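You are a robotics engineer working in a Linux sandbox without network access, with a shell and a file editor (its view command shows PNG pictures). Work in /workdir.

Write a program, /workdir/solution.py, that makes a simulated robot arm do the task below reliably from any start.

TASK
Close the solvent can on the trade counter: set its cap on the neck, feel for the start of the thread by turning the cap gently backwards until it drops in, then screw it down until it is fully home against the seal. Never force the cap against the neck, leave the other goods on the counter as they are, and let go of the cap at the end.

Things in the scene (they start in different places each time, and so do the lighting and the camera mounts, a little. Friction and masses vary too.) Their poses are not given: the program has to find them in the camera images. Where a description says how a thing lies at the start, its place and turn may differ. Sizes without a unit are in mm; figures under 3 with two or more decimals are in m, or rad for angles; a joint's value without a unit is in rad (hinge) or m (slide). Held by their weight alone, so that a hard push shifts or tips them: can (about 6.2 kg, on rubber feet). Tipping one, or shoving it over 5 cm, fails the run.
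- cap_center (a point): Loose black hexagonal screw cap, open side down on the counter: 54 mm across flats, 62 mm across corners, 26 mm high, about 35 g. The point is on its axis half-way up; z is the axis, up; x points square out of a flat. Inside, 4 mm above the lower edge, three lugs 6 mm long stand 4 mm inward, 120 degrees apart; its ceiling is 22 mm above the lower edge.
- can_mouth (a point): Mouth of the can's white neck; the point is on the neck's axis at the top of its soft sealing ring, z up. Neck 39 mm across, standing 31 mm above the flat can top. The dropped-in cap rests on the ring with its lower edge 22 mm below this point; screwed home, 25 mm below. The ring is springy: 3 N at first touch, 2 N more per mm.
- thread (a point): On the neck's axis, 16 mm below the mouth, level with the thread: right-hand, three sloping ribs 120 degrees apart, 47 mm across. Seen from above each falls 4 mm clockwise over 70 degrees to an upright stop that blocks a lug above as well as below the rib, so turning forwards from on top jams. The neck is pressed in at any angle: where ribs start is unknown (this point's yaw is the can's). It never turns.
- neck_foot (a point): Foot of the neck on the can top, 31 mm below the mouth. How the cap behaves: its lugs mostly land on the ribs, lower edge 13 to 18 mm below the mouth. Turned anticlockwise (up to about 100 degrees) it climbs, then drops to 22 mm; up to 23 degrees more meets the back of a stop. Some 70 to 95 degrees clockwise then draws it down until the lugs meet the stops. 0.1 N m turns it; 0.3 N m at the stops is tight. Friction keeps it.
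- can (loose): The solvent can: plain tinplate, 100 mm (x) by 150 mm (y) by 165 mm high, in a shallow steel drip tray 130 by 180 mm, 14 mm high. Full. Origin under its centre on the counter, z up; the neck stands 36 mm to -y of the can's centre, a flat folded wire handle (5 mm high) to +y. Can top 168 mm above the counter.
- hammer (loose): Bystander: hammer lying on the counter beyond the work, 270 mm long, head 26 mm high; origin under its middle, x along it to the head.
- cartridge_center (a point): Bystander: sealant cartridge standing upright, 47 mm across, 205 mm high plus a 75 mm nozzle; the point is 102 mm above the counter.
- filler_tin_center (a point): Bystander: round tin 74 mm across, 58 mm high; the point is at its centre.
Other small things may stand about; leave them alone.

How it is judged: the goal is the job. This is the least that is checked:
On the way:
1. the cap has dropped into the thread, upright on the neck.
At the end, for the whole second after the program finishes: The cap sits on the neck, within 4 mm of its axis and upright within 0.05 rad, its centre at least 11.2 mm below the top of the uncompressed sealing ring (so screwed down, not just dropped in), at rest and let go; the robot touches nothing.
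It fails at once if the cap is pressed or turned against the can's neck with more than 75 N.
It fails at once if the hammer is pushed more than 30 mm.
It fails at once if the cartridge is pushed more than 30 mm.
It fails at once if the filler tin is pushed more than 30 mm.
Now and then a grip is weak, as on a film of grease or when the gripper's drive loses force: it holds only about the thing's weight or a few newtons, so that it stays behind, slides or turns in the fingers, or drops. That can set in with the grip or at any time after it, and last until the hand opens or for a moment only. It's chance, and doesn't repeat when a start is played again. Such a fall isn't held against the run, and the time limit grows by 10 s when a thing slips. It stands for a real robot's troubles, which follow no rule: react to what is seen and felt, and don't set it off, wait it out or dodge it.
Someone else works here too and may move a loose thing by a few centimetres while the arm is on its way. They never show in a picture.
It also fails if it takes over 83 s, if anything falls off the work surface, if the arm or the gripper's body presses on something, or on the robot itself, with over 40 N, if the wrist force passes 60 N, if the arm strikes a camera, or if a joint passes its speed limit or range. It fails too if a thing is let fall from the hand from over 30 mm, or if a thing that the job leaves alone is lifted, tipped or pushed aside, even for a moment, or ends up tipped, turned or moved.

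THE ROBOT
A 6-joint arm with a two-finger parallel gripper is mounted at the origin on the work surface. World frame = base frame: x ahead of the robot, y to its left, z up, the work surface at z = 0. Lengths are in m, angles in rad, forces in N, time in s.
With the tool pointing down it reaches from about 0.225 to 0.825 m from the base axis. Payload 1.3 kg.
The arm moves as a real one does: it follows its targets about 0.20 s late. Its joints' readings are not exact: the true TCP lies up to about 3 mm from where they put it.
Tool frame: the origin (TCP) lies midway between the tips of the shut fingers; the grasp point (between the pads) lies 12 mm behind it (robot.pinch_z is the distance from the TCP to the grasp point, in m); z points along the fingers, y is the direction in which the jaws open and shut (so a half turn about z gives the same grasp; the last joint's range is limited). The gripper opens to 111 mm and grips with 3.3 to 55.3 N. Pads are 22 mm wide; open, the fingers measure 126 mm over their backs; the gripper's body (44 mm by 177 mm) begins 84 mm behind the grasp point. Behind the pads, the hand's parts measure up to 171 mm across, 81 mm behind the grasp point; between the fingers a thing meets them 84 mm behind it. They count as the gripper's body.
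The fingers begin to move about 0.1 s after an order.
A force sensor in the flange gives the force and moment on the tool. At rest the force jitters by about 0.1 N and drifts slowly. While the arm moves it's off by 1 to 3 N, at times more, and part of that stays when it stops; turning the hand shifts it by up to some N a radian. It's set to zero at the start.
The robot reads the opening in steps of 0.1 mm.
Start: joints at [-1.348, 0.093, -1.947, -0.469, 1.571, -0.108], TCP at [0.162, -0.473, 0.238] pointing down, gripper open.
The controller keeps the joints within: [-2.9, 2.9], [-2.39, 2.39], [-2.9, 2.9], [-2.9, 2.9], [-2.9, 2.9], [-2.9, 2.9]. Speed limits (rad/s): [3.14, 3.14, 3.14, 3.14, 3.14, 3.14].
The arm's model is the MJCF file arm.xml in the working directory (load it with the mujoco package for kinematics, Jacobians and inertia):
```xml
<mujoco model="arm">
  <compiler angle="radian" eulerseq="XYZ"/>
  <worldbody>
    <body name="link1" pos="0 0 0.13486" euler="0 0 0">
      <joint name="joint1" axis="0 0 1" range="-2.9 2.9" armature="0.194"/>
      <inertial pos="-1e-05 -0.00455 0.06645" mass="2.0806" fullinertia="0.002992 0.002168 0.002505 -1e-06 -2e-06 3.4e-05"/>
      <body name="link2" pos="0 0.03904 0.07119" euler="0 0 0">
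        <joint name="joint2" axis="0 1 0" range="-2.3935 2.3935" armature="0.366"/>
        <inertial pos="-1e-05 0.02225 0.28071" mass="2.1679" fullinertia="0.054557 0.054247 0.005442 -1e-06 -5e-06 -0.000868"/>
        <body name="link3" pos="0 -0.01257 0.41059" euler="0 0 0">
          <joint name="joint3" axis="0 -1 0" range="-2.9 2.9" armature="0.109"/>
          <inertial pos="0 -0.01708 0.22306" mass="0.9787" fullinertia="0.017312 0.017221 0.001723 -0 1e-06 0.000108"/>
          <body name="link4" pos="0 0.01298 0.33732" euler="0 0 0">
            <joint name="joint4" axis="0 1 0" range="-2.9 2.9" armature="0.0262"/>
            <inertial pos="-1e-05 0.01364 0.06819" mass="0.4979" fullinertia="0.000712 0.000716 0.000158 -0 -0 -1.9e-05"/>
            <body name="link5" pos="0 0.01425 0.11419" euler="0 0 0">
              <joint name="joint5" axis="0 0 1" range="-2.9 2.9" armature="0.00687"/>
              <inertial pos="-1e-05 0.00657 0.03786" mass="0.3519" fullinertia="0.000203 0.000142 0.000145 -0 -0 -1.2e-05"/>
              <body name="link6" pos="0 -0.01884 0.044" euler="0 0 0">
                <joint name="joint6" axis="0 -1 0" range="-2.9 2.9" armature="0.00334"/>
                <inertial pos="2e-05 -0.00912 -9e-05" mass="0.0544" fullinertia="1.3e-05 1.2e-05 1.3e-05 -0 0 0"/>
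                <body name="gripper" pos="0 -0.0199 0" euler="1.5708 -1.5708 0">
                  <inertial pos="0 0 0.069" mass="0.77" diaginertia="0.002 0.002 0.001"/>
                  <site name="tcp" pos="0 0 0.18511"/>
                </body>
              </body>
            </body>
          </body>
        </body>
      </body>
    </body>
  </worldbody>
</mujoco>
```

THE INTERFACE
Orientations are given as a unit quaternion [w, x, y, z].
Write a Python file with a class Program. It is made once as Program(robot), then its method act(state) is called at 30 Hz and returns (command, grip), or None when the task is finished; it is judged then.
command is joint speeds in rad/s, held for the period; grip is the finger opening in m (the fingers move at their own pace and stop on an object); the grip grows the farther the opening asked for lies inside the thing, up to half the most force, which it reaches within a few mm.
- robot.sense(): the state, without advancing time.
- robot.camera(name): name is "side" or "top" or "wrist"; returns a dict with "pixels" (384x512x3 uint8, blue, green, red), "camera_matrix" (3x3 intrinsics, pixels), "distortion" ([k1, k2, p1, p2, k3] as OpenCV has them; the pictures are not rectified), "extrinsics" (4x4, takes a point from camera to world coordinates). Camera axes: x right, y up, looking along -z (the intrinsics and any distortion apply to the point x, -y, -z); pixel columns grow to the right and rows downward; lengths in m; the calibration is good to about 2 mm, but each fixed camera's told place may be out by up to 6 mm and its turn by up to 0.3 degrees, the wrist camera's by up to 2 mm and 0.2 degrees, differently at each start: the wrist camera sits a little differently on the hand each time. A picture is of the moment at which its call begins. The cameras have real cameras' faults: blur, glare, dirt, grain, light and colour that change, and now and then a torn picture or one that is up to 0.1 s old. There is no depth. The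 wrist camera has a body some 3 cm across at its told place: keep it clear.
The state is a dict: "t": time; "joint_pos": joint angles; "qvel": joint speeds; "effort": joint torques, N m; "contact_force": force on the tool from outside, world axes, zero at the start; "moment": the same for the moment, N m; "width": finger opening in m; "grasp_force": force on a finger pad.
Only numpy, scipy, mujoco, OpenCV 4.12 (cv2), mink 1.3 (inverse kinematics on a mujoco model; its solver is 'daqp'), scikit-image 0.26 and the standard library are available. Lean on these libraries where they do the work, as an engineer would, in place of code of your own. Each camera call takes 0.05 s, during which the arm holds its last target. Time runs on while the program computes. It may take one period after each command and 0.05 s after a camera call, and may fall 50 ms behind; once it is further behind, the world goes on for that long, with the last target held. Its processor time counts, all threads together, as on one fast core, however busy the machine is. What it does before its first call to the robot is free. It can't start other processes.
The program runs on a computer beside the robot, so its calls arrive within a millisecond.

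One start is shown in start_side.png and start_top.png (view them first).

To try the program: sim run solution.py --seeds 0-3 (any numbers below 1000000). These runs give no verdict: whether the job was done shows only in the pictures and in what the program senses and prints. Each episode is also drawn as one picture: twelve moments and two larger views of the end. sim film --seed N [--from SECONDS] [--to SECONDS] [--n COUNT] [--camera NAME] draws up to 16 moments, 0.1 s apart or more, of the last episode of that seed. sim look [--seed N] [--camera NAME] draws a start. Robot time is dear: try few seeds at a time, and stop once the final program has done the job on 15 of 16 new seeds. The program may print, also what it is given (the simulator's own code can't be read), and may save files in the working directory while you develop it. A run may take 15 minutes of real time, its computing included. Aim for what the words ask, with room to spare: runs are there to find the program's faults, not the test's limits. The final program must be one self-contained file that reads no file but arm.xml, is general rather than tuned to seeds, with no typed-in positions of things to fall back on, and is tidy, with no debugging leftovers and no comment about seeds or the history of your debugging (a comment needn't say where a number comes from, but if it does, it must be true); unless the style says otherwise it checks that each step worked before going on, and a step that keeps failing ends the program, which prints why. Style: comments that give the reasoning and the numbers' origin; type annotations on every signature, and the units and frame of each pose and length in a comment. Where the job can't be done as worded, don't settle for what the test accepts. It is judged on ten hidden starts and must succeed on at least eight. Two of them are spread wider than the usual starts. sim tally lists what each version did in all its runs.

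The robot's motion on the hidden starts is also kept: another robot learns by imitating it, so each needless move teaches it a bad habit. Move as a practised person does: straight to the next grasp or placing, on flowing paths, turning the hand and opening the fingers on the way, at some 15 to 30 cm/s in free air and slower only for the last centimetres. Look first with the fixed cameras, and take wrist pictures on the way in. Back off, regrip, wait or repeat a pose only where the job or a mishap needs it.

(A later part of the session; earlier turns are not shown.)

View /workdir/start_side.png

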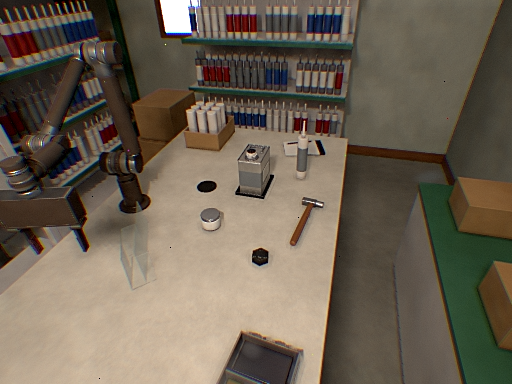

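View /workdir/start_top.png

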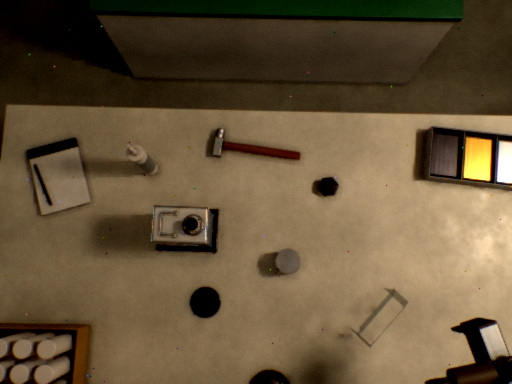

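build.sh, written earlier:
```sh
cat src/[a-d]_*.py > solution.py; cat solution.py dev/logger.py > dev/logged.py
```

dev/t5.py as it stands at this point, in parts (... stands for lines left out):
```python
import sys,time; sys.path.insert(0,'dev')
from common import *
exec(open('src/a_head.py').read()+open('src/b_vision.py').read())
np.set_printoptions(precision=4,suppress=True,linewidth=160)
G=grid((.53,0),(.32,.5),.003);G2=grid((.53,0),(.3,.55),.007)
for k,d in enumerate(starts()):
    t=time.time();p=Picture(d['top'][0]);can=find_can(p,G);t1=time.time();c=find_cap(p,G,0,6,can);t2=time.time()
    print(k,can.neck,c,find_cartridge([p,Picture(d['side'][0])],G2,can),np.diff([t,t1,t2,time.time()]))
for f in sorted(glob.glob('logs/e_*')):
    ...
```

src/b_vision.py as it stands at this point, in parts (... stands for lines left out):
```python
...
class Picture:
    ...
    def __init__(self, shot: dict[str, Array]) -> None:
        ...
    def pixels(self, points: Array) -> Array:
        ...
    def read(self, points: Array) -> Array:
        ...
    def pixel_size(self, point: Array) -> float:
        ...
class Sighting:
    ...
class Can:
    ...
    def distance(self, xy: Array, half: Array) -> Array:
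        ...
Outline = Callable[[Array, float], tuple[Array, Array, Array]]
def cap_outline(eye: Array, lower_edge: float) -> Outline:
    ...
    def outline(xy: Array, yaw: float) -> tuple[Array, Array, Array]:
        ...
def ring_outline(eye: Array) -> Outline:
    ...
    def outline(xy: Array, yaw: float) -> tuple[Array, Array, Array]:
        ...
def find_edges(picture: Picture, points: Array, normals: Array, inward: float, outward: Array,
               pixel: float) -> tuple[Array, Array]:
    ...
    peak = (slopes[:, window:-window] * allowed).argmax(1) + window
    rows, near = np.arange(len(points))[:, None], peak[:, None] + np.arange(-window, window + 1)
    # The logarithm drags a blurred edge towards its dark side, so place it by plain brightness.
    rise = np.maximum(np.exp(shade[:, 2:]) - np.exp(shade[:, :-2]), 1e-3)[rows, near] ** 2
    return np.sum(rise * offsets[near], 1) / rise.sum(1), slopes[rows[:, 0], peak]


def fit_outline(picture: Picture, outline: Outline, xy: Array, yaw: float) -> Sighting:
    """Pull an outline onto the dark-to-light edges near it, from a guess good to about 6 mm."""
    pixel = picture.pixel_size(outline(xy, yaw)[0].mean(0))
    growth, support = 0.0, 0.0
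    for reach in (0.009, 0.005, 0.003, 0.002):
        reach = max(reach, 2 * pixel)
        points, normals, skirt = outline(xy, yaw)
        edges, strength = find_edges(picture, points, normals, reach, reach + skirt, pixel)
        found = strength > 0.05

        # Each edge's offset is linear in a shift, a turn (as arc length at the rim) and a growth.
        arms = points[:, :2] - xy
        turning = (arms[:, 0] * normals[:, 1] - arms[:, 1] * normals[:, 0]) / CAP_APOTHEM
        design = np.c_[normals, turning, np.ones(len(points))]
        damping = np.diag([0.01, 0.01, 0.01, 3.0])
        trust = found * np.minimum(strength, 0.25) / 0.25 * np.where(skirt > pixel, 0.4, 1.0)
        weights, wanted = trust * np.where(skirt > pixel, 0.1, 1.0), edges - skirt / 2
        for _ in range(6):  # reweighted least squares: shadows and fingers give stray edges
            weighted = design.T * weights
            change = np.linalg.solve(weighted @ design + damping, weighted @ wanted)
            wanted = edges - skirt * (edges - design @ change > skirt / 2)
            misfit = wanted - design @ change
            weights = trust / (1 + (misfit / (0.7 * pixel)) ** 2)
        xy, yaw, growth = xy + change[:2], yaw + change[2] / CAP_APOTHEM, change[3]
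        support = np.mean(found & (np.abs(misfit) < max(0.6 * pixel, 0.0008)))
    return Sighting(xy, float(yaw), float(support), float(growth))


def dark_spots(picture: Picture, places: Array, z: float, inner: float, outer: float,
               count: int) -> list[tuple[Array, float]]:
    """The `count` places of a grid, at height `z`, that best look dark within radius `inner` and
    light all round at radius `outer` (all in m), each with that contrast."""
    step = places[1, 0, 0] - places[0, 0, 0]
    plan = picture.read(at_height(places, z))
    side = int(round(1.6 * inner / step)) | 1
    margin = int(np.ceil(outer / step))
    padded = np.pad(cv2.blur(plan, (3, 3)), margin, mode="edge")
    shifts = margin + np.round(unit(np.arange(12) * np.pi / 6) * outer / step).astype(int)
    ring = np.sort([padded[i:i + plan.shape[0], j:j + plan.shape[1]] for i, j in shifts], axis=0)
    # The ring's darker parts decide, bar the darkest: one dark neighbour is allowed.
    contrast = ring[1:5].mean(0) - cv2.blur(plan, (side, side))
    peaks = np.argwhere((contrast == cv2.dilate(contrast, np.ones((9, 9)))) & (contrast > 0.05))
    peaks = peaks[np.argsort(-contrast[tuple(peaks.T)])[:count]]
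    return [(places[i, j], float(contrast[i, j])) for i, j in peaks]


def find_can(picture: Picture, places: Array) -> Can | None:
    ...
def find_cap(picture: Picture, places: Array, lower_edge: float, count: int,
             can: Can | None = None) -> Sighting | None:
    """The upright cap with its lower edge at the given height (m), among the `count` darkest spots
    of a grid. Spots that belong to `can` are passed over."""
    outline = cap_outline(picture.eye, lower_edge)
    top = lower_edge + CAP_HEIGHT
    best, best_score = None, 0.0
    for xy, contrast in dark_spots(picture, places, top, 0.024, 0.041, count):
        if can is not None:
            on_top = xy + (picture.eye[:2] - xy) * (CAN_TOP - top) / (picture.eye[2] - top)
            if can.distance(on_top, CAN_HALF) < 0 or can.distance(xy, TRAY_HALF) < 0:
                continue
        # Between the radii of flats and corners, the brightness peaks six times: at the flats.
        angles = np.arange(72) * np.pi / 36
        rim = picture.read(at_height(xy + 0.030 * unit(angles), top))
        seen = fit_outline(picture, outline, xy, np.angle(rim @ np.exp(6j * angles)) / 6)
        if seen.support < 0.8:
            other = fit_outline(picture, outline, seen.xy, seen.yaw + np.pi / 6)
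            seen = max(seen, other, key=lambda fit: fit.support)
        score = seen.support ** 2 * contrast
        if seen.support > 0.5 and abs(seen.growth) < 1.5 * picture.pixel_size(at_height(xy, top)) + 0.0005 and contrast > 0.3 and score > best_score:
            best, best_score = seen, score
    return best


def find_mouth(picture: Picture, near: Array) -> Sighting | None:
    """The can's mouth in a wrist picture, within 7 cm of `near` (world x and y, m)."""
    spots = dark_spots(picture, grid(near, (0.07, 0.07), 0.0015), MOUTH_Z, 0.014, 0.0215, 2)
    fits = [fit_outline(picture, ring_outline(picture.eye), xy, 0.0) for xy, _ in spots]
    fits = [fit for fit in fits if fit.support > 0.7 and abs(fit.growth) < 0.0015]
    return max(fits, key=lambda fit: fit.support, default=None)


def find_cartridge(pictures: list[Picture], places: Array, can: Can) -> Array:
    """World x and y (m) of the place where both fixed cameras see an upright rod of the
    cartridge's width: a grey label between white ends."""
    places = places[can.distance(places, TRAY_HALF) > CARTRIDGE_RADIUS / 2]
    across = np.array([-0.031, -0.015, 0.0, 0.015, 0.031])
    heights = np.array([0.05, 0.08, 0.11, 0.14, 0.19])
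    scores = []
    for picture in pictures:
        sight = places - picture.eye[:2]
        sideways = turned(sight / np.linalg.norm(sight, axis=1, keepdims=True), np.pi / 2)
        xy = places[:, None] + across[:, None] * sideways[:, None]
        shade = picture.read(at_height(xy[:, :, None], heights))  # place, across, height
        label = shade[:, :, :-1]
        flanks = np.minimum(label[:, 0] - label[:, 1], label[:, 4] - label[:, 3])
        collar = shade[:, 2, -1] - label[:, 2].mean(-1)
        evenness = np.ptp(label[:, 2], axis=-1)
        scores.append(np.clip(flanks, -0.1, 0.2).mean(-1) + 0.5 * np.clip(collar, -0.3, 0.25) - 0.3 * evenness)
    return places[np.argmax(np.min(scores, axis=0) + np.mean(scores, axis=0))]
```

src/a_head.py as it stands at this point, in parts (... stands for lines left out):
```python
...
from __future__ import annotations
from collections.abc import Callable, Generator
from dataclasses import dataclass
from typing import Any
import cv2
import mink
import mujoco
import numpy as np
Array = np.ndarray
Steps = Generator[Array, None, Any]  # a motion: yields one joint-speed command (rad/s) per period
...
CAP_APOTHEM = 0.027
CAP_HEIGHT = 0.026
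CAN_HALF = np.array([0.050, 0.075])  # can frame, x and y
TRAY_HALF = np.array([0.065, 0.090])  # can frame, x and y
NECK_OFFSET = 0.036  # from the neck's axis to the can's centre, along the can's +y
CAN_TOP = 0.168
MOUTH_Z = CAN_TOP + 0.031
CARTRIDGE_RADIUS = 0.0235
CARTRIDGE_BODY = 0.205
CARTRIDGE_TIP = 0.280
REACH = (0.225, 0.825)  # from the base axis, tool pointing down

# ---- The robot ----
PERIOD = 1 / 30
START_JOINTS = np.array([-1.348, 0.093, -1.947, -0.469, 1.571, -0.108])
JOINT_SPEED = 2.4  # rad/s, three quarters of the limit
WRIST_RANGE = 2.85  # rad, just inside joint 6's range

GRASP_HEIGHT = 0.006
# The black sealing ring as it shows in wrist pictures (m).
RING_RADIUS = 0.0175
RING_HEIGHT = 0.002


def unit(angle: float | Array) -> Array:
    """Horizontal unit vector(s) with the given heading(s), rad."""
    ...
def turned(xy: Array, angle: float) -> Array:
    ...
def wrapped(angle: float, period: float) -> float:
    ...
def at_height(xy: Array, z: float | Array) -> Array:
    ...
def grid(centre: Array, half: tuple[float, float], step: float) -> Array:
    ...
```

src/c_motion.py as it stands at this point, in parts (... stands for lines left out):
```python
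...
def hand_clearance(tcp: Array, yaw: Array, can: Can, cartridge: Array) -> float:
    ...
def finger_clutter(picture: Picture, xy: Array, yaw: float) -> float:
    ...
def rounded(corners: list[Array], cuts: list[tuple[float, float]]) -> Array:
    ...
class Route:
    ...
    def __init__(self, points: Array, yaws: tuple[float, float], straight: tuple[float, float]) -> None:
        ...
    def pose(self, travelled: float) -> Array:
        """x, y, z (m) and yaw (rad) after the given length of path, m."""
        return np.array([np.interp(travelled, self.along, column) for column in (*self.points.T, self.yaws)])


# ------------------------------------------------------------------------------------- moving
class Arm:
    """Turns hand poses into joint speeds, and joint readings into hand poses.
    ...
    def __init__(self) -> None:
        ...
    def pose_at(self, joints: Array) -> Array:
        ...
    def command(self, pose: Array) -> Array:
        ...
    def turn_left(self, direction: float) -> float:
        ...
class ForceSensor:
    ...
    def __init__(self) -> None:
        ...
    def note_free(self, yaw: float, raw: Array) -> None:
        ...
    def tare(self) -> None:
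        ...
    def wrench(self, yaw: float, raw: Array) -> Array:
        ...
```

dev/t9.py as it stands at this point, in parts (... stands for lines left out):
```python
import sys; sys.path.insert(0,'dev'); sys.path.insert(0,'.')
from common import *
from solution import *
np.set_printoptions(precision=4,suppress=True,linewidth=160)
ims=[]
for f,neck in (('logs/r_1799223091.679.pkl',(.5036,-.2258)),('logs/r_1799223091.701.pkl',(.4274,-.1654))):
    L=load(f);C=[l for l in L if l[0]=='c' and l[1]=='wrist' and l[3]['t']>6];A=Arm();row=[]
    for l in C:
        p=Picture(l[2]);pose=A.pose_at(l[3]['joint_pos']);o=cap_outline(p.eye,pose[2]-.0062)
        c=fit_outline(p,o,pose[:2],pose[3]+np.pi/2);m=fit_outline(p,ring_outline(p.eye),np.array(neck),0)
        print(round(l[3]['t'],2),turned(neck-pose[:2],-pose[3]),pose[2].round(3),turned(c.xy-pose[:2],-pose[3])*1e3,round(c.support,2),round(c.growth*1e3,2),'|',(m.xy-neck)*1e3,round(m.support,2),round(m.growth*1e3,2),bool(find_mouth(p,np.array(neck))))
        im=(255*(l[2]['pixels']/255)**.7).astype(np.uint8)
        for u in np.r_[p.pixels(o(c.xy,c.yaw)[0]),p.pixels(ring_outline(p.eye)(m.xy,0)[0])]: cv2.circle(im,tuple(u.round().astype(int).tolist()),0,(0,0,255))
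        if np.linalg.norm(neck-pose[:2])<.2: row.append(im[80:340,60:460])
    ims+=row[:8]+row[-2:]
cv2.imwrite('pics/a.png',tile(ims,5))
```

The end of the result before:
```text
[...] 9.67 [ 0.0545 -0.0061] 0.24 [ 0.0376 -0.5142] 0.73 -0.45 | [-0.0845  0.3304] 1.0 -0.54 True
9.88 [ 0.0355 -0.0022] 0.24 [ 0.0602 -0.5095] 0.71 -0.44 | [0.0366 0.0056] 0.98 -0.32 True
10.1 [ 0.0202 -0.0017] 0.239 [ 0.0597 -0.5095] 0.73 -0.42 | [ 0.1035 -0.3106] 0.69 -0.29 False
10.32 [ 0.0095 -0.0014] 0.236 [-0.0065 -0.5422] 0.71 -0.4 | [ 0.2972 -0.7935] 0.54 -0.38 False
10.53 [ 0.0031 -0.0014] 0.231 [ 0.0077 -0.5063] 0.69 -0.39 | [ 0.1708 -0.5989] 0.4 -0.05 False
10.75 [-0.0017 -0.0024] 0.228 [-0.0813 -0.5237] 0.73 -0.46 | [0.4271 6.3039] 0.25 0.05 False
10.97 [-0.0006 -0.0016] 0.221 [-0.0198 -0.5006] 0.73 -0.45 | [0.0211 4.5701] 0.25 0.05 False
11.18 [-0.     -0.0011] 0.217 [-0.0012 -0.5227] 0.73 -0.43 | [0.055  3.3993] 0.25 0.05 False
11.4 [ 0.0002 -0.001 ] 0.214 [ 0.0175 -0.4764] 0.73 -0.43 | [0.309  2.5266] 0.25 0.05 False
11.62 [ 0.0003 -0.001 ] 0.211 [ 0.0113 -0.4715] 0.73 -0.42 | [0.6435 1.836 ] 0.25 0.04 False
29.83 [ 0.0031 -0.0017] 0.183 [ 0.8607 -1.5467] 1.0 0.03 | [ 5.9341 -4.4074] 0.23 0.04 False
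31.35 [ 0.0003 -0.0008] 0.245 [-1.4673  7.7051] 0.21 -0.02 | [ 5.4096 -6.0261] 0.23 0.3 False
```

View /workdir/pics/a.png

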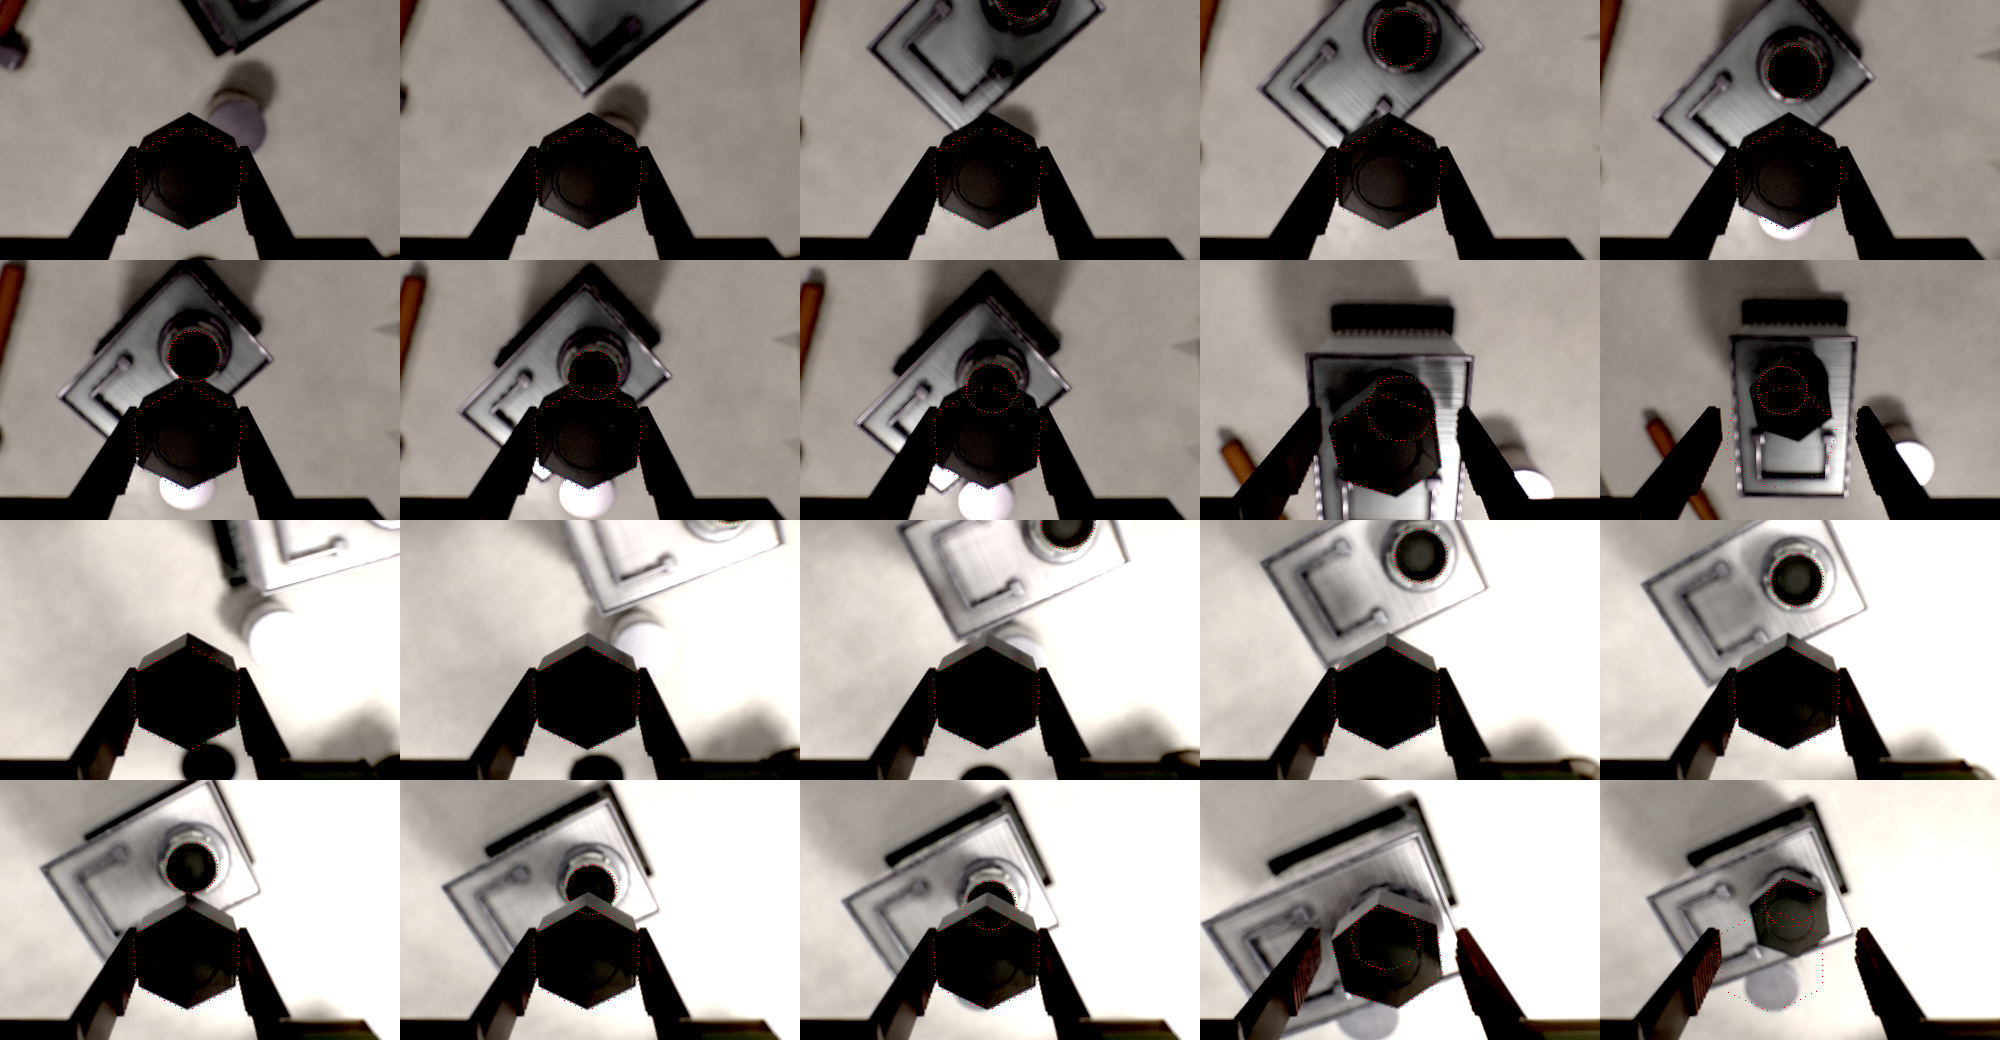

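```bash
cd /workdir; python - <<'E'
s=open('src/b_vision.py').read()
a=s.index('def find_mouth');b=s.index('def find_cartridge')
s=s[:a]+'''def find_mouth(picture: Picture, near: Array) -> Sighting | None:
    """The can's mouth in a wrist picture, within 7 cm of `near` (world x and y, m).

    Edge directions vote for circles of the ring's size, which also works with the neck in shadow.
    """
    step = 0.001
    places = grid(near, (0.09, 0.09), step)
    slopes = np.array(np.gradient(cv2.blur(picture.read(at_height(places, MOUTH_Z)), (2, 2))))
    slopes /= np.linalg.norm(slopes, axis=0) + 0.03
    around = grid(np.zeros(2), (0.021, 0.0215), step)[:42, :42] + step / 2
    radius = np.linalg.norm(around, axis=-1)
    band = np.exp(-((radius - RING_RADIUS) / step) ** 2) / radius
    votes = sum(cv2.filter2D(slopes[k], -1, around[..., k] * band) for k in (0, 1))
    fits = [fit_outline(picture, ring_outline(picture.eye), places[i, j], 0.0, 0.003)
            for i, j in highest_peaks(votes, 2)]
    fits = [fit for fit in fits if fit.support > 0.7 and abs(fit.growth) < 0.0012]
    return max(fits, key=lambda fit: fit.support, default=None)


'''+s[b:]
s=s.replace('''def dark_spots(''','''def highest_peaks(scores: Array, count: int) -> Array:
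    """Indices (count, 2) of the highest local maxima of a 2-D array."""
    peaks = np.argwhere(scores == cv2.dilate(scores, np.ones((9, 9))))
    return peaks[np.argsort(-scores[tuple(peaks.T)])[:count]]


def dark_spots(''')
s=s.replace('''    peaks = np.argwhere((contrast == cv2.dilate(contrast, np.ones((9, 9)))) & (contrast > 0.05))
    peaks = peaks[np.argsort(-contrast[tuple(peaks.T)])[:count]]
    return [(places[i, j], float(contrast[i, j])) for i, j in peaks]''','''    return [(places[i, j], float(contrast[i, j])) for i, j in highest_peaks(contrast, count)
            if contrast[i, j] > 0.1]''')
s=s.replace('''xy: Array, yaw: float) -> Sighting:
    """Pull an outline onto the dark-to-light edges near it, from a guess good to about 6 mm."""''','''xy: Array, yaw: float, doubt: float) -> Sighting:
    """Pull an outline onto the dark-to-light edges within `doubt` (m) of a guess (m, rad)."""''')
s=s.replace('''    for reach in (0.009, 0.005, 0.003, 0.002):
        reach = max(reach, 2 * pixel)
''','''    for reach in np.maximum(np.geomspace(doubt, 0.002, 4), 2 * pixel):
''')
s=s.replace("np.angle(rim @ np.exp(6j * angles)) / 6)","np.angle(rim @ np.exp(6j * angles)) / 6, 0.009)").replace("seen.yaw + np.pi / 6)","seen.yaw + np.pi / 6, 0.009)")
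s=s.replace("found = strength > 0.05","found = strength > 0.04")
s=s.replace('''    around = grid(np.zeros(2), (0.021, 0.0215), step)[:42, :42] + step / 2
    radius = np.linalg.norm(around, axis=-1)
    band = np.exp(-((radius - RING_RADIUS) / step) ** 2) / radius
''','''    around = step * np.moveaxis(np.mgrid[-21:22, -21:22], 0, -1)
    band = np.exp(-((np.linalg.norm(around, axis=-1) - RING_RADIUS) / step) ** 2)
''').replace("cv2.blur(picture.read(at_height(places, MOUTH_Z)), (2, 2))","picture.read(at_height(places, MOUTH_Z))")
open('src/b_vision.py','w').write(s)
s=open('src/a_head.py').read()
s=s.replace('''GRASP_HEIGHT = 0.006
''','''# ---- Choices ----
# TCP above the cap's lower edge, m: the pads cover most of a flat, and the tips clear the counter
# and, with the cap home, the can's handle even if the TCP is 3 mm lower than it reads.
GRASP_HEIGHT = 0.006
OPEN = 0.078  # m: clears the cap's corners by 8 mm a side
SHUT = 0.044  # m: far enough inside the cap for the full 27 N
CRUISE = 0.30  # m/s in free air
PRESS = 6.0  # N: sinks the cap 1.5 mm into the ring, so that the lugs pass under the ribs
TRIES = 4  # for each step

''')
open('src/a_head.py','w').write(s)
E
cat > src/d_task.py <<'E'
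# ----------------------------------------------------------------------------------- the job
class Mishap(Exception):
    """A step went wrong in a way that another try may put right."""


class Failure(Exception):
    """The job cannot go on."""


class Program:
    """The job, written as generators that yield one command per control period."""

    def __init__(self, robot: Any) -> None:
        cv2.setNumThreads(1)  # the processor time of all threads counts
        self.robot = robot
        self.arm = Arm()
        self.sensor = ForceSensor()
        self.workspace = grid(np.array([0.53, 0.0]), (0.33, 0.50), 0.003)  # counter in reach, m
        self.state: dict[str, Any] = {}
        self.pose = self.arm.target  # as read: TCP (world, m) and yaw (rad)
        self.raw = np.zeros(6)  # wrench as read
        self.felt = np.zeros(6)  # wrench from contact
        self.grip = OPEN
        self.speed = 0.0  # of the target along its route, m/s
        self.spin = 0.0  # of the target about the neck, rad/s
        self.above_edge = GRASP_HEIGHT  # TCP above the held cap's lower edge, m
        self.in_hand = np.zeros(2)  # the held cap's axis as the wrist camera sees it: from the TCP, m,
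        #                             in world axes turned by the hand's yaw
        self.axis = np.zeros(2)  # the neck's axis as the wrist camera would see it, world, m
        self.can: Can
        self.cartridge: Array  # world x and y, m
        self.overhead: Picture
        self.steps = self.run()

    def act(self, state: dict[str, Any]) -> tuple[Array, float] | None:
        """Joint speeds (rad/s) and finger opening (m) for the next period; None when finished."""
        self.state = state
        self.pose = self.arm.pose_at(state["joint_pos"])
        self.raw = np.r_[state["contact_force"], state["moment"]]
        self.felt = self.sensor.wrench(self.pose[3], self.raw)
        command = next(self.steps, None)
        return None if command is None else (command, self.grip)

    def run(self) -> Steps:
        """The whole job; says why if it has to stop."""
        try:
            yield from self.bring_cap(self.survey())
            yield from self.close_can()
            self.report("the cap is screwed home")
        except Failure as reason:
            self.report(f"giving up: {reason}")
        if self.grip == OPEN:
            yield from self.rise(0.06)

    def report(self, message: object) -> None:
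        """Print a message with the time."""
        print(f"{self.state['t']:.1f} s: {message}")

    def bring_cap(self, cap: Array) -> Steps:
        """Fetch the cap (x, y, lower edge z in m; heading of a flat in rad) and set it on the neck."""
        for _ in range(TRIES):
            try:
                yield from self.pick(cap)
                yield from self.carry()
                yield from self.set_on_neck()
                return
            except Mishap as reason:
                self.report(reason)
                cap = yield from self.find_cap_again()
        raise Failure("the cap could not be brought to the neck")

    def close_can(self) -> Steps:
        """With the cap held on the neck: find the thread, screw the cap home and let go."""
        to_go: float | None = None  # clockwise turn (rad) known to be free; None until in the thread
        for _ in range(TRIES + 1):
            try:
                if to_go is None:
                    to_go = yield from self.find_thread()
                yield from self.screw_down(to_go)
                yield from self.let_go()
                # Home is 25 mm deep; jammed on top of the ribs it is 18 mm at most.
                if self.see_cap_on_neck()[0] > 0.021:
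                    return
                to_go = None
                raise Mishap("the cap is tight but stands too high")
            except Mishap as reason:
                self.report(reason)
                to_go = None if to_go is None else 0.0
                yield from self.regrip(backwards=to_go is None)
        yield from self.let_go()
        raise Failure("the cap could not be screwed home")

    # ---- looking ----
    def look(self, camera: str) -> Picture:
        """Take a picture; the hand's pose is read afresh so that it belongs to it."""
        self.pose = self.arm.pose_at(self.robot.sense()["joint_pos"])
        return Picture(self.robot.camera(camera))

    def survey(self) -> Array:
        """Find the can and the cartridge; return the cap: x, y, lower edge z (m), flat heading (rad)."""
        for _ in range(TRIES):
            self.overhead = self.look("top")
            can = find_can(self.overhead, self.workspace)
            cap = can and find_cap(self.overhead, self.workspace, 0.0, 8, can)
            if cap:
                self.can = can
                self.cartridge = find_cartridge([self.overhead, self.look("side")], self.workspace[::2, ::2], can)
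                return np.r_[cap.xy, 0.0, cap.yaw]
        raise Failure("the top camera does not show both the can and the cap")

    def find_cap_again(self) -> Steps:
        """After a mishap, free the hand and return the cap's place, as `survey` does."""
        if self.holds_cap() and self.pose[2] > 0.03:
            raise Failure("the cap will not go onto the neck")
        self.grip = OPEN
        yield from self.rise(max(0.07 - self.pose[2], 0.005))
        for _ in range(TRIES):
            yield from self.hold(0.3)  # a fallen cap may still be rolling
            cap = (find_cap(self.look("wrist"), grid(self.pose[:2], (0.2, 0.2), 0.003), 0.0, 4, self.can)
                   or find_cap(self.look("top"), self.workspace, 0.0, 8, self.can))
            if cap:
                return np.r_[cap.xy, 0.0, cap.yaw]
        raise Failure("the cap is not to be seen upright on the counter")

    def see_cap_on_neck(self) -> tuple[float, float]:
        """With the fingers open: the lower edge's depth below the mouth (m), a flat's heading (rad).

        The camera looks at the neck aslant, so the cap's height follows from where its line of sight
        meets the neck's axis.
        """
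        sightings = []
        for _ in range(2 * TRIES):
            picture = self.look("wrist")
            lower_edge = MOUTH_Z - 0.021
            outline = cap_outline(picture.eye, lower_edge)
            fits = [fit_outline(picture, outline, self.axis, self.pose[3] + turn, 0.008)
                    for turn in (np.pi / 2, np.pi / 2 + 0.35, np.pi / 2 - 0.35)]
            cap = max(fits, key=lambda fit: fit.support)
            if cap.support > 0.45:
                sight = cap.xy - picture.eye[:2]
                scale = np.dot(self.axis - picture.eye[:2], sight) / np.dot(sight, sight)
                top = picture.eye[2] + scale * (lower_edge + CAP_HEIGHT - picture.eye[2])
                sightings.append((MOUTH_Z - (top - CAP_HEIGHT), cap.yaw))
                self.report(f'DBG seen {sightings[-1]} {cap.support}')
            if len(sightings) == 3:
                return sorted(sightings)[1]
        raise Failure("the cap is not to be seen on the neck")

    # ---- free motion ----
    def hold(self, seconds: float) -> Steps:
        """Keep the target where it is."""
        for _ in range(round(seconds / PERIOD)):
            yield self.arm.command(self.arm.target)

    def travel(self, route: Route, braking: float = 0.5, end_speed: float = 0.02,
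               watch: Callable[[float], tuple[Array, float] | None] | None = None) -> Steps:
        """Follow a route, slowing at `braking` (m/s2) to `end_speed` (m/s). Returns whether it got there.

        `watch` is called every period with the length left (m). It gives a correction of the pose (m,
        rad), which is blended in, and how far (m) short of the end to wait; or None to break off.
        """
        travelled, wanted, wait = 0.0, np.zeros(4), 0.0
        shift, shift_rate = np.zeros(4), np.zeros(4)
        while travelled < route.length or np.abs(wanted - shift)[:2].max() > 0.0005:
            if watch:
                news = watch(route.length - travelled)
                if news is None:
                    return False
                wanted, wait = news
            left = max(route.length - travelled, 0.0)
            limit = min(CRUISE, np.sqrt(end_speed ** 2 + 2 * braking * left), 1.5 / route.turn_per_metre(travelled))
            if wait:
                limit = min(limit, np.sqrt(max(left - wait, 0.0)))
            self.speed = float(np.clip(limit, self.speed - 1.5 * PERIOD, self.speed + 0.8 * PERIOD))
            travelled += self.speed * PERIOD
            shift_rate += (64 * (wanted - shift) - 16 * shift_rate) * PERIOD  # critically damped, 8 rad/s
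            shift += shift_rate * PERIOD
            self.sensor.note_free(self.pose[3], self.raw)
            yield self.arm.command(route.pose(travelled) + shift)
        self.speed = 0.0
        return True

    def go(self, pose: Array) -> Steps:
        """Move straight to a nearby pose (m, rad) and let the arm catch up."""
        start = self.arm.target
        seconds = 0.3 + max(np.linalg.norm(pose[:3] - start[:3]) / 0.2, abs(pose[3] - start[3]) / 1.3)
        for u in np.linspace(0, 1, round(seconds / PERIOD) + 1)[1:]:
            yield self.arm.command(start + (pose - start) * u * u * (3 - 2 * u))
        self.speed = 0.0
        yield from self.hold(0.2)

    def rise(self, height: float) -> Steps:
        """Move straight up by `height`, m."""
        yield from self.go(self.arm.target + [0, 0, height, 0])

    def clearest(self, routes: list[Route], spared: float) -> Route:
        """The first route that keeps 25 mm from the tall things, else the one that keeps most.
        The last `spared` m are not checked."""
        gaps = []
        for route in routes:
            checked = route.along <= max(route.length - spared, 0.0)
            gaps.append(hand_clearance(route.points[checked], route.yaws[checked], self.can, self.cartridge))
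        return routes[int(np.argmax(np.array(gaps) >= min(0.025, max(gaps) - 0.002)))]

    # ---- fetching the cap ----
    def holds_cap(self) -> bool:
        """Whether the fingers lie on two flats."""
        return abs(self.state["width"] - 2 * CAP_APOTHEM) < 0.0015

    def landing_yaw(self, xy: Array) -> float:
        """Hand yaw (rad) over the neck when coming from `xy` (m): camera leading, as far as the wrist
        keeps 120 degrees for turning backwards and 105 for screwing down."""
        outward = np.arctan2(self.can.neck[1], self.can.neck[0])
        dx, dy = self.can.neck - xy
        return outward + np.clip(wrapped(np.arctan2(dy, dx) - outward, 2 * np.pi), -0.9, 0.65)

    def grasp_yaw(self, cap: Array) -> float:
        """The hand yaw (rad) across two flats that keeps clear of things with the least turning."""
        outward = np.arctan2(cap[1], cap[0])
        yaws = outward + wrapped(cap[3] + np.pi / 2 - outward, np.pi / 3) + np.arange(-2, 3) * np.pi / 3
        tcp = (cap[:3] + [0, 0, GRASP_HEIGHT])[None]

        def cost(yaw: float) -> float:
            gap = hand_clearance(tcp, np.array([yaw]), self.can, self.cartridge)
            turning = abs(yaw - self.arm.target[3]) + abs(yaw - self.landing_yaw(cap[:2]))
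            clutter = finger_clutter(self.overhead, cap[:2], yaw)
            return turning + 0.3 * abs(yaw - outward) + 150 * max(0.045 - gap, 0) + 6 * max(clutter - 0.35, 0)
        # Turned farther than this, the camera would come near the forearm.
        return min(yaws[np.abs(yaws - outward) < 2.1], key=cost)

    def route_to_cap(self, cap: Array) -> Route:
        """Level flight, then one arc down onto the cap (x, y, z in m; flat heading in rad)."""
        start, yaw = self.arm.target, self.grasp_yaw(cap)
        end = cap[:3] + [0, 0, GRASP_HEIGHT]
        distance = np.linalg.norm(end[:2] - start[:2])
        flight = MOUTH_Z + 0.04
        heights = [max(start[2], end[2] + 0.07)] * int(distance < 0.1) + [max(start[2], flight), CARTRIDGE_TIP + 0.04]
        routes = []
        for z in heights:
            for cut in (0.22, 0.14, 0.08, 0.03):
                corners = [start[:3], at_height(start[:2], z), at_height(end[:2], z), end]
                cuts = [(0.04, min(cut, distance / 3)), (cut, min(1.5 * cut, z - end[2] - 0.05))]
                routes.append(Route(rounded(corners, cuts), (start[3], yaw), (0.0, z - end[2] - cuts[1][1] / 2)))
        return self.clearest(routes, 0.0)

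    def pick(self, cap: Array) -> Steps:
        """Grasp the cap (x, y, lower edge z in m; flat heading in rad), tracking it on the way in."""
        seen: list[Array] = []
        next_look, waited = 0.0, 0.0

        def watch(left: float) -> tuple[Array, float] | None:
            nonlocal cap, next_look, waited
            if self.raw[2] > 12:
                raise Mishap("the fingers met something on the way down")
            # Lower down the fingers and their shadows spoil the outline.
            if left < 0.45 and self.pose[2] > cap[2] + 0.045 and self.state["t"] >= next_look:
                next_look = self.state["t"] + 0.2
                found = find_cap(self.look("wrist"), grid(cap[:2], (0.1, 0.1), 0.002), cap[2], 2)
                if found:
                    seen.append(np.r_[found.xy, cap[2], cap[3] + wrapped(found.yaw - cap[3], np.pi / 3)])
            # The median of three passes over a stale or torn picture.
            error = np.median(seen[-3:], axis=0) - cap if len(seen) >= 3 else np.zeros(4)
            if np.linalg.norm(error[:2]) > 0.015 or abs(error[3]) > 0.25:  # it has been moved
                cap = cap + error
                return None
            if len(seen) >= 3 and np.linalg.norm(seen[-1][:2] - (cap + error)[:2]) < 0.005 or left < 0.035:
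                return error, 0.0
            waited += PERIOD * (self.speed == 0)
            if waited > 1.5:
                raise Mishap("the wrist camera does not show the cap")
            return error, 0.05

        while not (yield from self.travel(self.route_to_cap(cap), 0.25, 0.03, watch)):
            self.report("the cap is not where it was")
        yield from self.hold(0.15)  # the arm lags; the fingers take another 0.1 s to start
        yield from self.close_fingers()
        self.above_edge = self.pose[2] - cap[2]

    def close_fingers(self) -> Steps:
        """Grip, and check that the grip is firm and across the flats."""
        self.grip = SHUT
        firm = 0
        for _ in range(round(0.8 / PERIOD)):
            yield self.arm.command(self.arm.target)
            firm = firm + 1 if self.holds_cap() and self.state["grasp_force"] > 15 else 0
            if firm == 2:
                return
        raise Mishap(f"no firm grip on the flats ({self.state['width'] * 1000:.1f} mm, "
                     f"{self.state['grasp_force']:.0f} N)")

    def route_to_neck(self) -> Route:
        """Up in one arc, in over the can with the camera leading, and down to just above the mouth."""
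        start, neck = self.arm.target, self.can.neck
        yaw = self.landing_yaw(start[:2])
        mouth = MOUTH_Z + self.above_edge  # TCP height with the cap's lower edge level with the mouth
        routes = []
        for z in (mouth + 0.035, CARTRIDGE_TIP + 0.04):
            for cut in (0.16, 0.10, 0.05, 0.02):
                corners = [start[:3], at_height(start[:2], z), at_height(neck - 0.06 * unit(yaw), z),
                           at_height(neck, z), at_height(neck, mouth + 0.004)]
                cuts = [(min(1.5 * cut, 0.8 * (z - start[2])), cut), (0.10, 0.035), (0.025, 0.022)]
                routes.append(Route(rounded(corners, cuts), (start[3], yaw), (0.04, 0.12)))
        return self.clearest(routes, 0.04)

    def carry(self) -> Steps:
        """Carry the cap to just above the neck.

        Each picture shows both the held cap and the mouth, so lining the two up cancels the errors of
        the camera's mount and of the joint readings.
        """
        route = self.route_to_neck()
        held: list[Array] = []
        mouths: list[Array] = []
        next_look, waited = 0.0, 0.0

        def watch(left: float) -> tuple[Array, float] | None:
            nonlocal next_look, waited
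            if not self.holds_cap():
                raise Mishap("the cap slipped from the fingers")
            # Nearer than 3 cm the cap hides the mouth.
            near = np.linalg.norm(self.pose[:2] - self.can.neck) < 0.22 and self.pose[2] > MOUTH_Z
            if near and left > 0.03 and self.state["t"] >= next_look:
                next_look = self.state["t"] + 0.17
                picture = self.look("wrist")
                outline = cap_outline(picture.eye, self.pose[2] - self.above_edge)
                cap = fit_outline(picture, outline, self.pose[:2], self.pose[3] + np.pi / 2, 0.005)
                if cap.support > 0.45:
                    held.append(turned(cap.xy - self.pose[:2], -self.pose[3]))
                mouth = find_mouth(picture, self.can.neck)
                if mouth:
                    mouths.append(mouth.xy)
            if held:
                self.in_hand = np.median(held[-5:], axis=0)
            self.axis = agreed(mouths) if mouths else self.can.neck
            error = np.r_[self.axis - turned(self.in_hand, route.yaws[-1]) - self.can.neck, 0, 0]
            if len(mouths) >= 2:
                return error, 0.0
            waited += PERIOD * (self.speed == 0)
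            if waited > 1.5:
                raise Failure("the wrist camera does not show the can's mouth")
            return error, 0.075

        yield from self.travel(route, 0.12, 0.02, watch)
        self.report(f'DBG mouths {((np.array(mouths)-self.axis)*1e3).round(1).tolist()} top {(self.can.neck-self.axis)*1e3} held {self.in_hand*1e3} n={len(held)} sd {np.std(held,0)*1e3}')
        self.can.neck = self.axis

    # ---- on the neck ----
    def depth(self) -> float:
        """The held cap's lower edge below the mouth, m."""
        return MOUTH_Z - (self.pose[2] - self.above_edge)

    def press(self, force: float, spin: float = 0.0) -> Array:
        """One period's command that presses down with `force` (N) and turns at `spin` (rad/s).

        The arm gives about 1 mm for 3 N and its joints' friction is worth some 10 N, which makes an
        integrating force loop swing. So the target is put above or below the height that is read, by
        0.6 mm per newton of error. In the air the cap then sinks at about 15 mm/s.
        """
        if not self.holds_cap() or self.state["grasp_force"] < 15 or self.depth() > 0.031:
            raise Mishap("the cap slipped in the fingers")
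        if np.linalg.norm(self.felt[:3]) > 35:
            raise Mishap("the cap binds on the neck")
        target = self.arm.target.copy()
        height = self.pose[2] + np.clip(0.0006 * (self.felt[2] - force), -0.004, 0.007)
        target[2] += 0.6 * (height - target[2])
        if self.depth() > 0.009:  # the neck guides the cap: let the target follow
            target[:2] += 1.5 * PERIOD * (self.pose[:2] - target[:2])
        self.spin += np.clip(spin - self.spin, -0.2, 0.2)
        target[3] += self.spin * PERIOD
        self.axis = self.pose[:2] + turned(self.in_hand, self.pose[3])
        return self.arm.command(target)

    def stop_turning(self, back_off: float = 0.0) -> None:
        """Take back the target's lead over the hand, and `back_off` (rad) more, so no torque builds up."""
        self.arm.target[3] = self.pose[3] - np.sign(self.spin) * back_off
        self.spin = 0.0

    def sink(self) -> Steps:
        """Let the cap down until it rests on something."""
        resting = 0
        for _ in range(round(4.0 / PERIOD)):
            yield self.press(PRESS)
            resting = resting + 1 if self.felt[2] > 0.6 * PRESS else 0
            if resting == 3:
                return
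        raise Mishap("the cap finds nothing to rest on")

    def set_on_neck(self) -> Steps:
        """Lower the cap over the neck until its lugs rest on the ribs, or lower."""
        self.sensor.tare()
        self.felt = self.sensor.wrench(self.pose[3], self.raw)
        yield from self.sink()
        self.report(f'DBG landed {self.depth()*1e3:.1f} {self.felt.round(2)} moved {(self.axis-self.can.neck)*1e3}')
        if self.depth() < 0.009:
            raise Mishap("the cap stands on the mouth")

    def find_thread(self) -> Steps:
        """Turn the cap backwards until it drops in. Returns the clockwise turn (rad) sure to be free."""
        start, highest, last_borne = self.pose[3], self.depth(), self.pose[3]
        torques: list[float] = []
        deadline = self.state["t"] + 12
        while self.state["t"] < deadline and self.arm.turn_left(1) > 0:
            depth, borne = self.depth(), self.felt[2] > 0.4 * PRESS
            highest = min(highest, depth)
            # From a rib's high end the drop is 9 mm; from the top of a stop onto a rib 5 mm at most.
            if depth > highest + 0.0065:
                self.stop_turning()
                yield from self.sink()
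                self.report(f'DBG dropped {highest*1e3:.1f} {self.depth()*1e3:.1f} turned {np.degrees(self.pose[3]-start):.0f} past {np.degrees(self.pose[3]-last_borne):.0f}')
                return np.radians(58) + max(self.pose[3] - last_borne, 0.0)
            if borne and depth < highest + 0.002:
                last_borne = self.pose[3]
            # The back of a stop can only be met in the gap; friction on the ribs grows with the load.
            torques.append(self.felt[5] + 0.008 * self.felt[2])
            if torques[-1] < np.median(torques[-30:]) - 0.15:
                self.stop_turning(0.04)
                for _ in range(10):
                    yield self.press(PRESS)
                yield from self.sink()
                self.report(f'DBG backstop {highest*1e3:.1f} {self.depth()*1e3:.1f} turned {np.degrees(self.pose[3]-start):.0f}')
                if self.depth() > 0.0195:
                    return np.radians(78)
            # Creep while the cap is falling, and where it may already be in and near a stop.
            spin = 0.1 if not borne else 0.3 if depth > 0.0185 else 0.65
            yield self.press(PRESS, spin)
        raise Mishap("the cap has not dropped into the thread")

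    def screw_down(self, free: float) -> Steps:
        """Turn clockwise until the lugs meet the stops; the first `free` rad go briskly.

        The wrist gives 11 N m a radian and obeys 0.13 s late. At 0.2 rad/s the torque therefore peaks
        0.3 N m above the rise that ends the turn: tight, and a third of what the neck may bear.
        """
        start = self.pose[3]
        torques: list[float] = []
        while start - self.pose[3] < np.radians(125) and self.arm.turn_left(-1) > 0:
            torques.append(self.felt[5])
            running = np.median(torques[-30:])
            if len(torques) > 3 and torques[-1] > running + 0.2:
                self.report(f'DBG tight {self.depth()*1e3:.1f} turned {np.degrees(start-self.pose[3]):.0f} free {np.degrees(free):.0f} run {running:.2f}')
                self.stop_turning(0.02)
                if start - self.pose[3] < 0.6 * free:
                    raise Mishap("the cap stuck early")
                return
            yield self.press(PRESS, -0.6 if start - self.arm.target[3] < free else -0.2)
        raise Mishap("the lugs have not met the stops")

    def let_go(self) -> Steps:
        """Take the load off, so that the arm does not spring, and open the fingers."""
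        self.stop_turning()
        self.arm.target[:3] = self.pose[:3] + [0, 0, 0.001]
        yield from self.hold(0.2)
        self.grip = OPEN
        yield from self.hold(0.4)

    def regrip(self, backwards: bool) -> Steps:
        """Take the cap afresh where it sits on the neck, leaving the wrist room for the coming turns."""
        for _ in range(TRIES):
            if self.grip != OPEN:
                yield from self.let_go()
            depth, flat = self.see_cap_on_neck()
            yaw = self.pose[3] + wrapped(flat + np.pi / 2 - self.pose[3], np.pi / 3)
            outward = np.arctan2(self.axis[1], self.axis[0])
            while yaw - outward < -0.9:
                yaw += np.pi / 3
            while backwards and yaw - outward > 0.65:
                yaw -= np.pi / 3
            yield from self.go(np.r_[self.axis - turned(self.in_hand, yaw), MOUTH_Z - depth + GRASP_HEIGHT, yaw])
            for _ in range(6):
                self.sensor.note_free(self.pose[3], self.raw)
                yield self.arm.command(self.arm.target)
            self.sensor.tare()
            self.above_edge = GRASP_HEIGHT
            try:
                yield from self.close_fingers()
                yield from self.sink()
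                return
            except Mishap as reason:
                self.report(reason)
        yield from self.let_go()
        raise Failure("the fingers do not hold the cap")
E
python - <<'E'
s=open('src/c_motion.py').read()
s=s.replace('''(*self.points.T, self.yaws)])
''','''(*self.points.T, self.yaws)])

    def turn_per_metre(self, travelled: float) -> float:
        """How fast (rad/m, never zero) the hand turns over the next 3 cm after `travelled` m."""
        return abs(self.pose(travelled + 0.03)[3] - self.pose(travelled)[3]) / 0.03 + 1e-6
''').replace("[-10:]","[-6:]")
open('src/c_motion.py','w').write(s)
s=open('src/b_vision.py').read()
s=s.replace('''def find_cartridge''','''def agreed(sightings: list[Array]) -> Array:
    """Median place (m) of the last five sightings; of the last two if they show a move."""
    recent = np.array(sightings[-5:])
    median = np.median(recent, axis=0)
    moved = len(recent) > 2 and np.linalg.norm(recent[-1] - recent[-2]) < 0.003 \\
        and np.linalg.norm(recent[-1] - median) > 0.012
    return recent[-2:].mean(0) if moved else median


def find_cartridge''')
open('src/b_vision.py','w').write(s)
E
sh dev/build.sh; sed -i 's/np.pi\/2);m=/np.pi\/2,.005);m=/; s/np.array(neck),0)/np.array(neck),0,.003)/' dev/t9.py; python dev/t9.py | grep -E "^(8.9|9|10.[0-4])"; python dev/t5.py | head -16 | cut -c1-100;  sim run dev/logged.py --seeds 4-7
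```

```text
8.92 [ 0.1563 -0.1005] 0.239 [-0.3817 -1.3781] 0.65 -0.53 | [5.6985 6.6497] 0.15 0.04 False
9.13 [ 0.129  -0.0503] 0.238 [-0.3673 -1.3416] 0.65 -0.53 | [ 0.3083 -0.2262] 0.62 0.6 False
9.35 [ 0.0984 -0.0229] 0.239 [-0.303  -1.3058] 0.65 -0.51 | [ 0.1574 -0.1433] 0.77 0.24 True
9.57 [ 0.0694 -0.0096] 0.24 [-0.2003 -1.2725] 0.6 -0.45 | [-0.0487  1.2828] 0.52 0.74 False
9.78 [ 0.0463 -0.0041] 0.24 [-0.2532 -1.4003] 0.65 -0.55 | [-0.0141 -0.0389] 0.83 0.2 True
10.0 [ 0.0292 -0.0038] 0.24 [-0.2623 -1.3742] 0.62 -0.52 | [ 0.0876 -0.599 ] 0.85 0.11 True
10.22 [ 0.0159 -0.003 ] 0.239 [-0.0997 -1.4259] 0.54 -0.42 | [ 0.1623 -0.7557] 0.65 0.08 False
10.43 [ 0.0072 -0.002 ] 0.234 [-0.0599 -1.1425] 0.48 -0.27 | [ 0.464  -1.5272] 0.48 -0.05 False
9.02 [ 0.1082 -0.0936] 0.243 [-0.0979 -0.613 ] 0.67 -0.44 | [1.2056 0.7982] 0.96 -0.41 True
9.23 [ 0.0919 -0.0517] 0.243 [-0.0429 -0.6104] 0.71 -0.4 | [0.5685 0.4076] 1.0 -0.51 True
9.45 [ 0.0704 -0.0219] 0.243 [-0.0878 -0.55  ] 0.73 -0.48 | [0.1064 0.2784] 1.0 -0.65 True
9.67 [ 0.0545 -0.0061] 0.24 [ 0.0356 -0.5254] 0.73 -0.44 | [-0.0845  0.3304] 1.0 -0.54 True
9.88 [ 0.0355 -0.0022] 0.24 [ 0.0549 -0.5103] 0.71 -0.43 | [ 0.0406 -0.0008] 0.98 -0.31 True
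10.1 [ 0.0202 -0.0017] 0.239 [ 0.0626 -0.5033] 0.73 -0.42 | [ 0.0968 -0.3006] 0.69 -0.3 False
10.32 [ 0.0095 -0.0014] 0.236 [-0.0086 -0.5372] 0.71 -0.4 | [ 0.3008 -0.8113] 0.54 -0.39 False
0 [0.531 0.211] Sighting(xy=array([ 0.5607, -0.1454]), yaw=0.4082084028611293, support=0.875, growth
1 [ 0.645 -0.152] Sighting(xy=array([0.527 , 0.1628]), yaw=0.17896097131341526, support=1.0, growth=
2 [0.555 0.172] Sighting(xy=array([ 0.7127, -0.04  ]), yaw=-0.4422717208484402, support=0.9583333333
3 [0.534 0.082] Sighting(xy=array([ 0.5145, -0.1072]), yaw=0.6836661861543684, support=1.0, growth=0
4 [ 0.507 -0.224] Sighting(xy=array([0.4854, 0.2892]), yaw=-0.2772140293635383, support=0.9583333333
5 [ 0.429 -0.164] Sighting(xy=array([0.5616, 0.2795]), yaw=0.48152876529644534, support=0.9791666666
6 [ 0.531 -0.167] Sighting(xy=array([0.4286, 0.2411]), yaw=0.14995309412995364, support=1.0, growth=
7 [0.525 0.166] Sighting(xy=array([ 0.5741, -0.1113]), yaw=-0.30092211795773444, support=0.979166666
8 [ 0.51 -0.2 ] Sighting(xy=array([0.6146, 0.1673]), yaw=-0.27616832493663007, support=0.875, growth
9 [ 0.519 -0.182] Sighting(xy=array([0.4802, 0.1827]), yaw=0.33782232674415474, support=0.9166666666
10 [ 0.507 -0.266] Sighting(xy=array([0.5142, 0.1723]), yaw=-0.3838878117904833, support=1.0, growth
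11 [0.363 0.235] Sighting(xy=array([ 0.5198, -0.1301]), yaw=-0.007706192416629022, support=1.0, grow
12 [ 0.411 -0.11 ] Sighting(xy=array([0.5331, 0.3004]), yaw=-0.08513787360869655, support=0.95833333
13 [ 0.519 -0.179] Sighting(xy=array([0.5863, 0.3134]), yaw=0.3573958053441442, support=0.8958333333
14 [ 0.441 -0.068] Sighting(xy=array([0.4664, 0.2536]), yaw=-0.05759358780305859, support=1.0, growt
15 [0.459 0.214] Sighting(xy=array([ 0.5001, -0.201 ]), yaw=0.46402939298790924, support=0.895833333
seed 4: ran (19.32 s)
  peaks (forces smoothed over 0.04 s; joint_speed as a share of its limit): {'wrist_N': 7.11, 'joint_speed': 0.26}
  printed:
    logs/r_1799223421.493.pkl
    9.0 s: DBG mouths [[0.7, 0.3], [0.3, 0.0], [0.2, 0.1], [0.0, 0.2], [-0.2, -0.1], [-0.3, -0.3]] top [0.42898064 1.07825016] held [ 0.15080342 -0.56589751] n=9 sd [0.03319769 0.02617307]
    11.5 s: DBG landed 22.8 [-2.52  0.22  4.36  0.05  0.46 -0.01] moved [ 0.49273814 -0.33258919]
    12.5 s: DBG backstop 22.8 23.5 turned 4
    16.5 s: DBG tight 25.2 turned 95 free 78 run 0.11
    17.1 s: DBG seen (np.float64(0.02450158371500724), -1.2668561521126311) 1.0
    17.1 s: DBG seen (np.float64(0.024415801594691866), -1.2729238571264392) 0.9583333333333334
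    17.1 s: DBG seen (np.float64(0.02445559357838925), -1.2678032720525658) 0.9583333333333334
    17.1 s: the cap is screwed home
seed 5: ran (20.23 s)
  peaks (forces smoothed over 0.04 s; joint_speed as a share of its limit): {'wrist_N': 10.56, 'joint_speed': 0.29}
  printed:
    logs/r_1799223421.400.pkl
    9.3 s: DBG mouths [[0.4, -0.2], [-0.2, 1.3], [-0.1, 0.7], [0.0, 0.0], [0.2, -0.5]] top [2.9589059  1.67655734] held [-0.94427983 -0.9314248 ] n=10 sd [0.07702174 0.07892981]
    11.7 s: DBG landed 23.0 [-1.93  1.03  4.06  0.24  0.45  0.01] moved [0.664581   0.00496218]
    13.3 s: DBG backstop 23.0 23.8 turned 15
    17.4 s: DBG tight 25.5 turned 96 free 78 run 0.11
    18.0 s: DBG seen (np.float64(0.026204989448541882), -1.1625798488543393) 0.6041666666666666
    18.0 s: DBG seen (np.float64(0.025834373637759284), -1.1595910657559405) 0.7083333333333334
    18.0 s: DBG seen (np.float64(0.025958761291871357), -1.1605552322997397) 0.7291666666666666
    18.0 s: the cap is screwed home
seed 6: ran (18.33 s)
  peaks (forces smoothed over 0.04 s; joint_speed as a share of its limit): {'wrist_N': 12.04, 'joint_speed': 0.42}
  printed:
    logs/r_1799223421.082.pkl
    8.5 s: DBG mouths [[0.5, -0.3], [0.2, -0.3], [0.0, 0.0], [-0.3, 0.4], [-0.5, 0.3]] top [ 6.4625371  -2.03211319] held [ 0.25278547 -1.13752914] n=8 sd [0.04330385 0.05816362]
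    10.6 s: DBG landed 16.7 [-2.24  0.9   4.97  0.15  0.54 -0.04] moved [ 0.74596032 -0.25860808]
    12.4 s: DBG dropped 15.2 23.0 turned 50 past 10
    15.5 s: DBG tight 25.4 turned 78 free 68 run 0.10
    16.1 s: DBG seen (np.float64(0.025178053645395798), -0.13584664508113545) 1.0
    16.1 s: DBG seen (np.float64(0.02481407704244179), -0.13588916421529906) 0.9791666666666666
    16.1 s: DBG seen (np.float64(0.02501077467752788), -0.1294670514986801) 0.9583333333333334
    16.1 s: the cap is screwed home
seed 7: ran (16.15 s)
  peaks (forces smoothed over 0.04 s; joint_speed as a share of its limit): {'wrist_N': 5.31, 'joint_speed': 0.24}
  printed:
    logs/r_1799223421.048.pkl
    7.4 s: DBG mouths [[-0.3, -0.8], [-0.2, -0.6], [-0.1, 0.0], [-0.0, -0.1], [0.0, 0.0], [0.3, 0.0], [0.3, -0.0]] top [4.41076199 2.1402376 ] held [ 1.80361669 -0.10494614] n=9 sd [0.13895106 0.0378944 ]
    9.5 s: DBG landed 15.2 [-0.53  0.15  4.22  0.03  0.04  0.09] moved [1.32376963 0.63794696]
    10.3 s: DBG dropped 15.2 23.1 turned 9 past 8
    13.3 s: DBG tight 25.2 turned 76 free 66 run 0.04
    13.9 s: DBG seen (np.float64(0.02527748140074379), 1.4246217291091596) 0.4583333333333333
    13.9 s: DBG seen (np.float64(0.025391311378162834), 1.5241278432831387) 0.5
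    13.9 s: DBG seen (np.float64(0.025504613722904912), 1.345476019832482) 0.5
    13.9 s: the cap is screwed home
seed 4 drawn, picture: /workdir/pics/film_24_4.png
seed 5 drawn, picture: /workdir/pics/film_24_5.png
seed 6 drawn, picture: /workdir/pics/film_24_6.png
seed 7 drawn, picture: /workdir/pics/film_24_7.png
4 run
```

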